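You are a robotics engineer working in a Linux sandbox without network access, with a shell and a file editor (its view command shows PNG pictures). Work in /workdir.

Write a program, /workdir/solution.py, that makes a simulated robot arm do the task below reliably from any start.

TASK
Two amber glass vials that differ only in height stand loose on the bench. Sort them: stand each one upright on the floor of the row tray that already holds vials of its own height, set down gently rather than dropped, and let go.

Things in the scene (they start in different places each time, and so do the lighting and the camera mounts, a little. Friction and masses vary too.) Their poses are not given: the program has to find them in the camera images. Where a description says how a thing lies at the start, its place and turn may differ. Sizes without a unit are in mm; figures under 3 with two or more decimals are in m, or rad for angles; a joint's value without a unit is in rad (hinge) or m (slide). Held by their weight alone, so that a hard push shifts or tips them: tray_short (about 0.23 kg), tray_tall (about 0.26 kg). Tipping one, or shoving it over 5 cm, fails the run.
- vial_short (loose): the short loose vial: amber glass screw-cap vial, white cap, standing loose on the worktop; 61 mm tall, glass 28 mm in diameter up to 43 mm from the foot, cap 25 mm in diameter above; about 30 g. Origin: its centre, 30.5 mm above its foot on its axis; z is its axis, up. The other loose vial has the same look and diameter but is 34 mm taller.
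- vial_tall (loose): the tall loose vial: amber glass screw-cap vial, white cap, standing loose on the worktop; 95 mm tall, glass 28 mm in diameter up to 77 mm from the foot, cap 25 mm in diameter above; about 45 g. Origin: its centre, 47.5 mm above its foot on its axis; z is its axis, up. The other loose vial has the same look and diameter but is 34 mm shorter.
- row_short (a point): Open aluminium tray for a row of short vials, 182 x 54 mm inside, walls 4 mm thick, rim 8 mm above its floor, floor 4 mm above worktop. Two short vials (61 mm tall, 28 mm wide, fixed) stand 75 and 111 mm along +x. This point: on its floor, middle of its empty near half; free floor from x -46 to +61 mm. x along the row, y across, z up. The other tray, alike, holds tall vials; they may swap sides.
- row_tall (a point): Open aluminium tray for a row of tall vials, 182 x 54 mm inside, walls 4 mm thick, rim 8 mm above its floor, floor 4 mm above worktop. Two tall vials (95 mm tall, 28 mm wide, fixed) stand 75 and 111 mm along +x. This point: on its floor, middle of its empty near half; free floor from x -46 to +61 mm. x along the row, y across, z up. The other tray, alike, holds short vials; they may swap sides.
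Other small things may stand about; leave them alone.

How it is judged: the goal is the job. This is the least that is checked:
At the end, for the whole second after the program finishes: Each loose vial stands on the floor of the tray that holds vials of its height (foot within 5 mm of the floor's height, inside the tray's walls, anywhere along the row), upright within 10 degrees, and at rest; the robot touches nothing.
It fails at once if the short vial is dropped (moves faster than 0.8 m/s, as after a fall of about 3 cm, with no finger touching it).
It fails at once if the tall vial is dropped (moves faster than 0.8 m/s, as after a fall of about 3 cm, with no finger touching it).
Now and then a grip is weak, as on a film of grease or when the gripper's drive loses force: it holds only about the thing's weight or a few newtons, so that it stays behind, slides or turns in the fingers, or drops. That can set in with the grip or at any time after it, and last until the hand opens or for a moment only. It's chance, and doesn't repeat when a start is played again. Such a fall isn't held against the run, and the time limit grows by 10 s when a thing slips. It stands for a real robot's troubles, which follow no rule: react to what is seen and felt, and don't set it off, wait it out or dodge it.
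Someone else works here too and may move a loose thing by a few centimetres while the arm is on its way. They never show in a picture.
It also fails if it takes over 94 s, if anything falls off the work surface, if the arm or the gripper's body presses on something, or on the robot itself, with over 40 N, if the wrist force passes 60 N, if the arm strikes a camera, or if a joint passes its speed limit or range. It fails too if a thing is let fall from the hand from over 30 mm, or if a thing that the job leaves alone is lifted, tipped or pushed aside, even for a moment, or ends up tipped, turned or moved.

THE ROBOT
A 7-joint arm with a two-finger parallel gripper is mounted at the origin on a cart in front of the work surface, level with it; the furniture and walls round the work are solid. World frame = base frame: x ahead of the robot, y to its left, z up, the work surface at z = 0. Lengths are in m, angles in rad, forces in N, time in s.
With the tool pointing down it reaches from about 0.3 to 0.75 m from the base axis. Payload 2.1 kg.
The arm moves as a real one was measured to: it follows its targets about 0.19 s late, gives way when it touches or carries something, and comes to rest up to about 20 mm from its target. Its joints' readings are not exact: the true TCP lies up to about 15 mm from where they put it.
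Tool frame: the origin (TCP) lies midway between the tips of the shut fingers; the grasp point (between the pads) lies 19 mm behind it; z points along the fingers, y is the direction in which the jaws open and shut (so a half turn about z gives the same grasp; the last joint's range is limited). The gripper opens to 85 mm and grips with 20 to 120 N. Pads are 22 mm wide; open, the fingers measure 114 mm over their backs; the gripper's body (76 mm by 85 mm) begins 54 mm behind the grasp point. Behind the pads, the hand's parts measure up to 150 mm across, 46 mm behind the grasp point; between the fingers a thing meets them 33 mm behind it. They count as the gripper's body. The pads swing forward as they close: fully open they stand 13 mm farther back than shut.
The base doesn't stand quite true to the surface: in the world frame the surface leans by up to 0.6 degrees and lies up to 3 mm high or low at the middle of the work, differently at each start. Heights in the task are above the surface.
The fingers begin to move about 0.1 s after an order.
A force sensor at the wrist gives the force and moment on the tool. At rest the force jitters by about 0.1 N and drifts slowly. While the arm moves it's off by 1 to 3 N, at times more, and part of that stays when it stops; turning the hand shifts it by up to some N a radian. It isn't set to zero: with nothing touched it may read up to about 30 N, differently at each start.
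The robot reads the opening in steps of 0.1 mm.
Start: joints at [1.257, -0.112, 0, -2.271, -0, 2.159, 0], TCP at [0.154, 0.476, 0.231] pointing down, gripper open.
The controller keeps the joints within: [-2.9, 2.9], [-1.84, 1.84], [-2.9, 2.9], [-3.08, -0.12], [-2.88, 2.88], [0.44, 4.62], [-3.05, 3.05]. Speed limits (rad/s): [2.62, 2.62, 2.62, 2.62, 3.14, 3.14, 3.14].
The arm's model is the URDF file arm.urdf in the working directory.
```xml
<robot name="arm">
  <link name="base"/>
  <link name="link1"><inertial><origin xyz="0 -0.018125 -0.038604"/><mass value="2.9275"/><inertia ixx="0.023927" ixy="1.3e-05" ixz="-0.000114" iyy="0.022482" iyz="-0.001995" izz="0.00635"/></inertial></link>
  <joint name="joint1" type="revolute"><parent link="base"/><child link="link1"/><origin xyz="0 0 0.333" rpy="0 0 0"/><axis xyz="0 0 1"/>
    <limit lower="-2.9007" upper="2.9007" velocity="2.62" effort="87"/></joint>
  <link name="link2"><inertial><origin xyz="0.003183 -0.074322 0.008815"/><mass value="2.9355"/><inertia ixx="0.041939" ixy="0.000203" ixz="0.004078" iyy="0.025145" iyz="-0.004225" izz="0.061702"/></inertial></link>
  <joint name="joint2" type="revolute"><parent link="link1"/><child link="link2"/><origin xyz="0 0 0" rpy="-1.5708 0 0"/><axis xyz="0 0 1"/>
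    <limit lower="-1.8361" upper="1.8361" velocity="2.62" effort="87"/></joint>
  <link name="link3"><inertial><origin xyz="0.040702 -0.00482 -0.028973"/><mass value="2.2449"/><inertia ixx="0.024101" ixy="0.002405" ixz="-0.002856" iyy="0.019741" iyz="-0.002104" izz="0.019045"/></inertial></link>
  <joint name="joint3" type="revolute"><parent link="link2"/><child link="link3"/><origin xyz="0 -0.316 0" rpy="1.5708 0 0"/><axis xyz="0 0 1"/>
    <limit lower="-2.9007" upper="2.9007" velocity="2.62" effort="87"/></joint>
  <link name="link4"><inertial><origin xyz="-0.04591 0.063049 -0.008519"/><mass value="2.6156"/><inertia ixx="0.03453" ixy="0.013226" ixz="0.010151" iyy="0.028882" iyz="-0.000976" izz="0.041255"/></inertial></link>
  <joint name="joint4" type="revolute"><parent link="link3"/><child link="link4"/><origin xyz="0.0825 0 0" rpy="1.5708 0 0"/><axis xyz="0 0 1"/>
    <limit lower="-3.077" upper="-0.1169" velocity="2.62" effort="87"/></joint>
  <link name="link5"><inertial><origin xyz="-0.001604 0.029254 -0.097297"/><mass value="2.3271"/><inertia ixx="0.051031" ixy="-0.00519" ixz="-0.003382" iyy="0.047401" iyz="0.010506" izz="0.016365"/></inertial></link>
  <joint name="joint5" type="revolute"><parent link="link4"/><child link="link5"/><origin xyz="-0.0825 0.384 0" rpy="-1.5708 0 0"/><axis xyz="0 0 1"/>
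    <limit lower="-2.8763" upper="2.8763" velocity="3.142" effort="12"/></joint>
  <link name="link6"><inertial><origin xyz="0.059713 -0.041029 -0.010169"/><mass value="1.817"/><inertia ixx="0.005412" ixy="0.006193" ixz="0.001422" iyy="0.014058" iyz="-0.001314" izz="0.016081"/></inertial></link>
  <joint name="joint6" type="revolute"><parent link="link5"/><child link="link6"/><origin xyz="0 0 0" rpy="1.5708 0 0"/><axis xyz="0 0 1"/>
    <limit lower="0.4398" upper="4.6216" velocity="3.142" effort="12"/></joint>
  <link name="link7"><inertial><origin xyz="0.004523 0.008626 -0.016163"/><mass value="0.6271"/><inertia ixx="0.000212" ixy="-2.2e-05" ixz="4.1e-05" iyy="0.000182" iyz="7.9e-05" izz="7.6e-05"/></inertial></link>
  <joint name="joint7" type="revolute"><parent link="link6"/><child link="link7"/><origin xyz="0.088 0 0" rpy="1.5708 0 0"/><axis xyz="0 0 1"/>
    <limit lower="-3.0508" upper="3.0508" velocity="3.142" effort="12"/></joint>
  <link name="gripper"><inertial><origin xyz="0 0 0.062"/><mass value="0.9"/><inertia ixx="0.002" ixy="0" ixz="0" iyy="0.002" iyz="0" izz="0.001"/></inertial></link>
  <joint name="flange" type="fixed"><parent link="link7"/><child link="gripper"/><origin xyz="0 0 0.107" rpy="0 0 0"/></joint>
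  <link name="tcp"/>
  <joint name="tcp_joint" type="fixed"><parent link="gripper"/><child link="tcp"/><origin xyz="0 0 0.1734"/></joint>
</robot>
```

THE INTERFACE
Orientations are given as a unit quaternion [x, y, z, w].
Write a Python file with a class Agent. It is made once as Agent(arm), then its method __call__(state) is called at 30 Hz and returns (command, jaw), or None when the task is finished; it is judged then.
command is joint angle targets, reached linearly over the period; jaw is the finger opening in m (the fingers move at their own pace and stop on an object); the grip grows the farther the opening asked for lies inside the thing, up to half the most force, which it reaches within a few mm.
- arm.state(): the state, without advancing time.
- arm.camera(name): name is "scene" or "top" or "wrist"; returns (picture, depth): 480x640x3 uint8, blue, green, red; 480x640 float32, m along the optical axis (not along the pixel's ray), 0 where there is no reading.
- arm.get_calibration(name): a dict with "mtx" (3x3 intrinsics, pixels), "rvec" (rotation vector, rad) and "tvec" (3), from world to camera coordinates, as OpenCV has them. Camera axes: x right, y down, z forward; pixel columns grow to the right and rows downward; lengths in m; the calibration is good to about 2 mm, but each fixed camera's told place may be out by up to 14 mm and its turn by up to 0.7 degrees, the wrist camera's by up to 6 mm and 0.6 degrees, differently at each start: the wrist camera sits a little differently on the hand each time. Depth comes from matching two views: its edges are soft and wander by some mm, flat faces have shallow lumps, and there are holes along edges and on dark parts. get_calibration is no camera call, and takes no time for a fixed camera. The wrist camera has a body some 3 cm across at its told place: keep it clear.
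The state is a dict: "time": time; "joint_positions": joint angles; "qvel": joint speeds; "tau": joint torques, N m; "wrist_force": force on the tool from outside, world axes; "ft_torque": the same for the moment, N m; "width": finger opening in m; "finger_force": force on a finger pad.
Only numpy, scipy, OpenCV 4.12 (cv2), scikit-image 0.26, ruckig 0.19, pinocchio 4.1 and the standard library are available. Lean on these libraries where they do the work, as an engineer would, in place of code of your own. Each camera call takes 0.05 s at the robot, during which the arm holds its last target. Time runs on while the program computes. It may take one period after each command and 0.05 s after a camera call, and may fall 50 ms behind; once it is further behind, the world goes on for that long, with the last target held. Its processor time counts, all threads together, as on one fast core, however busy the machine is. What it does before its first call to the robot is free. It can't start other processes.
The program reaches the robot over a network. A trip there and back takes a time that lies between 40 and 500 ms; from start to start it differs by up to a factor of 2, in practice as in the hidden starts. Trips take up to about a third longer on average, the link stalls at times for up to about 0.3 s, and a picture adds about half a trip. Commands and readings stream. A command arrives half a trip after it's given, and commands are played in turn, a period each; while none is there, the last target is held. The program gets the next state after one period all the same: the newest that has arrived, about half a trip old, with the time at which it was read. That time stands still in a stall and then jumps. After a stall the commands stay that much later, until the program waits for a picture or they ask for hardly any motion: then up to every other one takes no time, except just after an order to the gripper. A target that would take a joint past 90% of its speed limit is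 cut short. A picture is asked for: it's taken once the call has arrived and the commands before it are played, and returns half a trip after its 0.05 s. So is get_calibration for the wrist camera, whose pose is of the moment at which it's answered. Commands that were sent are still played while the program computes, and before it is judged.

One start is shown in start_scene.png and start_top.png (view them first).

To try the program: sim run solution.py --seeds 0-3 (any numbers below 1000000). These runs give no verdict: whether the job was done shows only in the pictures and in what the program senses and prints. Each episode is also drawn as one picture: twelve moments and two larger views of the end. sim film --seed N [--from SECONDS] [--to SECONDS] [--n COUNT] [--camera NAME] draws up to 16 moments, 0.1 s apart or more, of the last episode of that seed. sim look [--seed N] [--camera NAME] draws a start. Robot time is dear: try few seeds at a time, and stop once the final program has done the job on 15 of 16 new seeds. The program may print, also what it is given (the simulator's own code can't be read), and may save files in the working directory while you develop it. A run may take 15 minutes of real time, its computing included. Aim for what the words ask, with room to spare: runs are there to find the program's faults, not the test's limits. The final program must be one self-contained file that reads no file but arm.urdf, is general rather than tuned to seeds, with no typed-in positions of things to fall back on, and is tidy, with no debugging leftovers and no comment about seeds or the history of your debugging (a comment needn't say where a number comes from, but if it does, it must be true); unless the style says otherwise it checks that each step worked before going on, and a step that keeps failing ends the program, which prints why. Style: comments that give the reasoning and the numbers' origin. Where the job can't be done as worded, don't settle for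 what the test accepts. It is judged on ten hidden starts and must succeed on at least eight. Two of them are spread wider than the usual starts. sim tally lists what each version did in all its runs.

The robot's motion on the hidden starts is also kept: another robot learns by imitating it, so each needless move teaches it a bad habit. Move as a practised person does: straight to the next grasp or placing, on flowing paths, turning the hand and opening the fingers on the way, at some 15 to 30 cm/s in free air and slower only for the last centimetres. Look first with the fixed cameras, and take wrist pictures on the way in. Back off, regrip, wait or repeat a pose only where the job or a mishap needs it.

View /workdir/start_scene.png

View /workdir/start_top.png

```bash
cd /workdir; ls -la; sim --help; sim run --help; sim look --help; sim film --help; nproc
```

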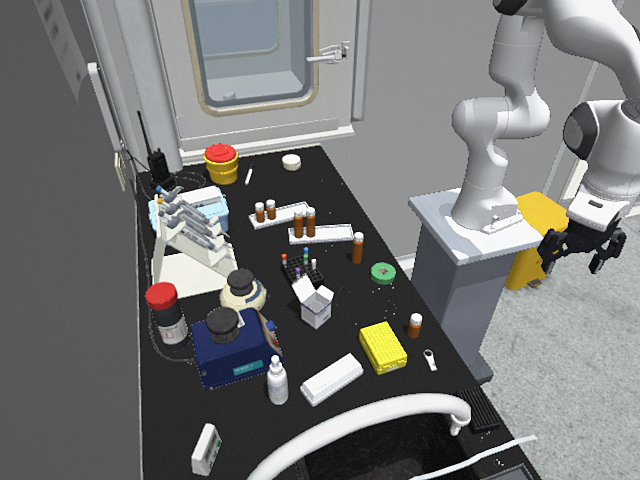

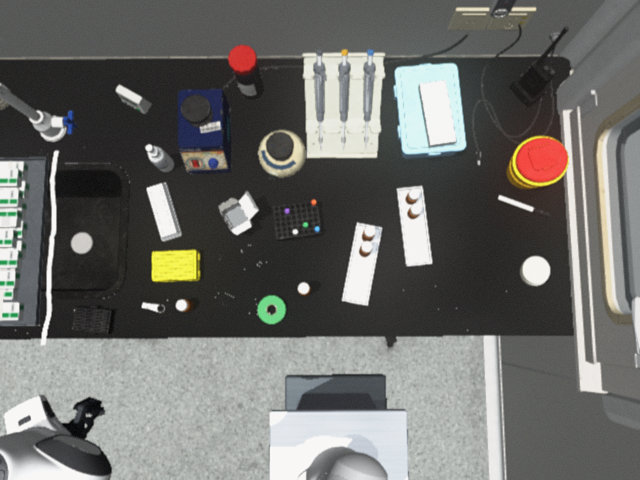

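```text
total 1012
drwxr-xr-x  3 agent agent   4096 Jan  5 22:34 .
drwxr-xr-x 23 root  root    4096 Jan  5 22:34 ..
-rw-r--r--  1 agent agent   3548 Jan  1  1970 arm.urdf
drwxr-xr-x  2 agent agent   4096 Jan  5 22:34 pics
-rw-r--r--  1 agent agent 520120 Jan  1  1970 start_scene.png
-rw-r--r--  1 agent agent 496770 Jan  1  1970 start_top.png
usage: sim [-h] {run,look,film,tally} ...

positional arguments:
  {run,look,film,tally}

options:
  -h, --help            show this help message and exit
usage: sim run [-h] [--seeds SEEDS] [--film] program

positional arguments:
  program

options:
  -h, --help     show this help message and exit
  --seeds SEEDS
  --film
usage: sim look [-h] [--seed SEED] [--camera CAMERA]

options:
  -h, --help       show this help message and exit
  --seed SEED
  --camera CAMERA
usage: sim film [-h] [--seed SEED] [--from START] [--to STOP] [--n N]
                [--camera CAMERA]

options:
  -h, --help       show this help message and exit
  --seed SEED
  --from START
  --to STOP
  --n N
  --camera CAMERA
4
```

```bash
cd /workdir; mkdir -p data; cat > cap.py <<'E'
import numpy as np, pickle, time, os
class Agent:
    def __init__(s, arm): s.arm=arm
    def __call__(s, st):
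        d={'st':st}
        for n in ['top','scene','wrist']:
            t=s.arm.state()['time']
            d[n]=s.arm.camera(n); t1=s.arm.state()['time']; d[n+'_cal']=s.arm.get_calibration(n)
            print(n,t,t1,s.arm.state()['time'])
        print(st)
        pickle.dump(d,open('data/cap_%d.pkl'%(abs(d['top_cal']['tvec'].ravel()[0])*1e7),'wb'))
        print('saved',int(abs(d['top_cal']['tvec'].ravel()[0])*1e7))
        return None
E
sed -i "s/d\['top_cal'\]\['tvec'\].ravel()/np.ravel(d['top_cal']['tvec'])/g" cap.py
time sim run cap.py --seeds 0-7; ls pics data; sim tally
```

```text
seed 0: ran (2.25 s)
  peaks (forces smoothed over 0.04 s; joint_speed as a share of its limit): {'wrist_N': 0.04, 'joint_speed': 0.0}
  printed:
    top 0.0 0.1917 0.1917
    scene 0.1917 0.4583 0.4583
    wrist 0.4583 0.7083 0.8833
    {'time': 0.0, 'joint_positions': array([ 1.25699681e+00, -1.09298264e-01,  7.41111187e-06, -2.27020016e+00,
            8.87307910e-08,  2.15930172e+00,  5.85522612e-06]), 'qvel': array([-1.12398544e-03, -1.56684053e-04, -5.79400847e-04,  6.27300873e-04,
            5.34215731e-04,  1.93148882e-03, -4.41364746e-05]), 'tau': array([-5.80067856e-02, -2.72251608e+01, -1.71994742e-01,  2.28627204e+01,
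            6.59576780e-01,  2.39707370e+00, -2.40494248e-02]), 'wrist_force': array([ 2.98257555,  5.56919862, -9.31798961]), 'ft_torque': array([ 0.1395952 , -0.18600162, -0.06930383]), 'finger_force': 0.0, 'width': 0.085386}
    saved 472876
seed 1: ran (2.33 s)
  peaks (forces smoothed over 0.04 s; joint_speed as a share of its limit): {'wrist_N': 0.04, 'joint_speed': 0.0}
  printed:
    top 0.0 0.2167 0.2167
    scene 0.2167 0.475 0.475
    wrist 0.475 0.7417 0.95
    {'time': 0.0, 'joint_positions': array([ 1.25700708e+00, -1.09281553e-01,  2.01805001e-05, -2.27020063e+00,
            1.01715498e-06,  2.15931225e+00, -1.60192600e-06]), 'qvel': array([-9.01489157e-04,  8.89036779e-05,  1.31870420e-03,  1.07507406e-03,
            5.60848863e-04,  1.03604332e-03,  1.70251363e-04]), 'tau': array([-2.23787978e-01, -2.70026492e+01, -3.51868582e-01,  2.29485615e+01,
            6.69746600e-01,  2.41858009e+00, -2.41085199e-02]), 'wrist_force': array([ 0.78422699, -5.42571849, -2.40591127]), 'ft_torque': array([-0.05759714,  0.00612556, -0.05779888]), 'finger_force': 0.0, 'width': 0.085386}
    saved 477491
seed 2: ran (2.63 s)
  peaks (forces smoothed over 0.04 s; joint_speed as a share of its limit): {'wrist_N': 0.06, 'joint_speed': 0.0}
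  printed:
    top 0.0 0.2833 0.2833
    scene 0.2833 0.6333 0.6333
    wrist 0.6333 0.975 1.2333
    {'time': 0.0, 'joint_positions': array([ 1.25700565e+00, -1.09297897e-01,  3.32974402e-06, -2.27020133e+00,
           -3.14335973e-06,  2.15931452e+00,  1.01261837e-06]), 'qvel': array([ 0.00076815,  0.00025013,  0.00038796, -0.00083511,  0.00025291,
            0.00052449, -0.0001891 ]), 'tau': array([-1.82293667e-02, -2.72727976e+01, -1.37465951e-01,  2.28452052e+01,
            6.61752187e-01,  2.39358525e+00, -3.41504208e-02]), 'wrist_force': array([-0.22445953, -1.97180294, -8.02743436]), 'ft_torque': array([ 0.06521455,  0.11935373, -0.03316343]), 'finger_force': 0.0, 'width': 0.085386}
    saved 515191
seed 3: ran (2.23 s)
  peaks (forces smoothed over 0.04 s; joint_speed as a share of its limit): {'wrist_N': 0.03, 'joint_speed': 0.0}
  printed:
    top 0.0 0.1917 0.1917
    scene 0.1917 0.4333 0.4333
    wrist 0.4333 0.7167 0.8583
    {'time': 0.0, 'joint_positions': array([ 1.25700194e+00, -1.09296695e-01, -5.56728104e-07, -2.27020129e+00,
            5.95834826e-06,  2.15930912e+00,  2.00464814e-06]), 'qvel': array([ 5.51868852e-05,  5.46455252e-04, -7.68677611e-05, -8.33523071e-04,
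           -3.29321916e-05, -6.22830752e-04,  2.82883018e-04]), 'tau': array([ 2.32263079e-01, -2.72339554e+01,  1.30462415e-01,  2.28492113e+01,
            6.65119796e-01,  2.40133654e+00, -2.25226266e-02]), 'wrist_force': array([2.66409352, 0.07153382, 0.4094371 ]), 'ft_torque': array([ 0.00030006, -0.04096025, -0.02576428]), 'finger_force': 0.0, 'width': 0.085386}
    saved 326024
seed 4: ran (2.62 s)
  peaks (forces smoothed over 0.04 s; joint_speed as a share of its limit): {'wrist_N': 0.04, 'joint_speed': 0.0}
  printed:
    top 0.0 0.275 0.275
    scene 0.275 0.6917 0.6917
    wrist 0.6917 1.0167 1.2167
    {'time': 0.0, 'joint_positions': array([ 1.25700351e+00, -1.09280885e-01,  1.57211638e-05, -2.27019482e+00,
            1.89373396e-06,  2.15930982e+00, -5.94735198e-06]), 'qvel': array([-0.00031282, -0.00045586, -0.00058218,  0.00050595,  0.00049336,
           -0.00022083, -0.00012862]), 'tau': array([ -0.14921976, -27.00880138,  -0.28510735,  22.94341629,
             0.66053027,   2.42871609,  -0.03662569]), 'wrist_force': array([-6.7236018 , -0.63716619, -1.99078286]), 'ft_torque': array([ 0.01707677,  0.19983011, -0.06347279]), 'finger_force': 0.0, 'width': 0.085386}
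    saved 462529
seed 5: ran (2.3 s)
  peaks (forces smoothed over 0.04 s; joint_speed as a share of its limit): {'wrist_N': 0.04, 'joint_speed': 0.0}
  printed:
    top 0.0 0.1167 0.1167
    scene 0.1167 0.5417 0.5417
    wrist 0.5417 0.7833 0.925
    {'time': 0.0, 'joint_positions': array([ 1.25700237e+00, -1.09303492e-01,  5.57730908e-06, -2.27020748e+00,
            2.52263083e-06,  2.15930475e+00, -6.94738403e-06]), 'qvel': array([-0.00046383, -0.0008791 ,  0.00019498, -0.00043908,  0.0003634 ,
           -0.00129066, -0.00066273]), 'tau': array([-7.39712236e-02, -2.73071981e+01, -1.96258155e-01,  2.28228889e+01,
            6.54321158e-01,  2.38927858e+00, -2.00028680e-02]), 'wrist_force': array([ 1.20647829, -6.52577249, -1.30055274]), 'ft_torque': array([-0.37806821, -0.12208487,  0.2835772 ]), 'finger_force': 0.0, 'width': 0.085386}
    saved 425441
seed 6: ran (2.31 s)
  peaks (forces smoothed over 0.04 s; joint_speed as a share of its limit): {'wrist_N': 0.05, 'joint_speed': 0.0}
  printed:
    top 0.0 0.175 0.175
    scene 0.175 0.5 0.5
    wrist 0.5 0.7667 0.925
    {'time': 0.0, 'joint_positions': array([ 1.25700201e+00, -1.09289718e-01,  1.94129075e-05, -2.27020009e+00,
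           -4.28974526e-06,  2.15931465e+00, -6.06277034e-07]), 'qvel': array([ 2.20399456e-05, -3.04333865e-04, -5.25207720e-04,  4.01300217e-04,
            3.42603593e-04, -5.64611599e-04,  2.27941219e-04]), 'tau': array([ -0.20054176, -27.06811608,  -0.34094084,  22.91622626,
             0.65261304,   2.41504627,  -0.03056668]), 'wrist_force': array([-2.83968166,  7.46304367,  0.8172706 ]), 'ft_torque': array([0.20234203, 0.07054004, 0.06080084]), 'finger_force': 0.0, 'width': 0.085386}
    saved 67429
seed 7: ran (2.97 s)
  peaks (forces smoothed over 0.04 s; joint_speed as a share of its limit): {'wrist_N': 0.05, 'joint_speed': 0.0}
  printed:
    top 0.0 0.375 0.375
    scene 0.375 0.75 0.75
    wrist 0.75 1.175 1.55
    {'time': 0.0, 'joint_positions': array([ 1.25699769e+00, -1.09301105e-01,  2.24574206e-07, -2.27020936e+00,
            1.90701590e-06,  2.15930559e+00, -9.80854021e-07]), 'qvel': array([ 1.79573358e-05,  1.85266952e-05,  8.00403400e-04, -8.99484078e-04,
            3.06855310e-04,  3.64342084e-04, -2.39088300e-04]), 'tau': array([ 6.78433476e-02, -2.73304524e+01, -6.99825831e-02,  2.28371356e+01,
            6.56437726e-01,  2.37843047e+00, -2.32836934e-02]), 'wrist_force': array([ 1.57868769, -5.2316889 ,  0.5598869 ]), 'ft_torque': array([-0.12091517, -0.02813474,  0.02430466]), 'finger_force': 0.0, 'width': 0.085386}
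    saved 143448
8 run
data:
cap_143448.pkl
cap_326024.pkl
cap_425441.pkl
cap_462529.pkl
cap_472876.pkl
cap_477491.pkl
cap_515191.pkl
cap_67429.pkl

pics:
version 1, cap.py: 8 runs, on seeds 0-7; peak wrist force 0 N, highest fall 0 mm, largest shift of a thing to be left alone 0 mm
The program as it stands hasn't run.

real	0m22.240s
user	0m0.024s
sys	0m0.012s
```

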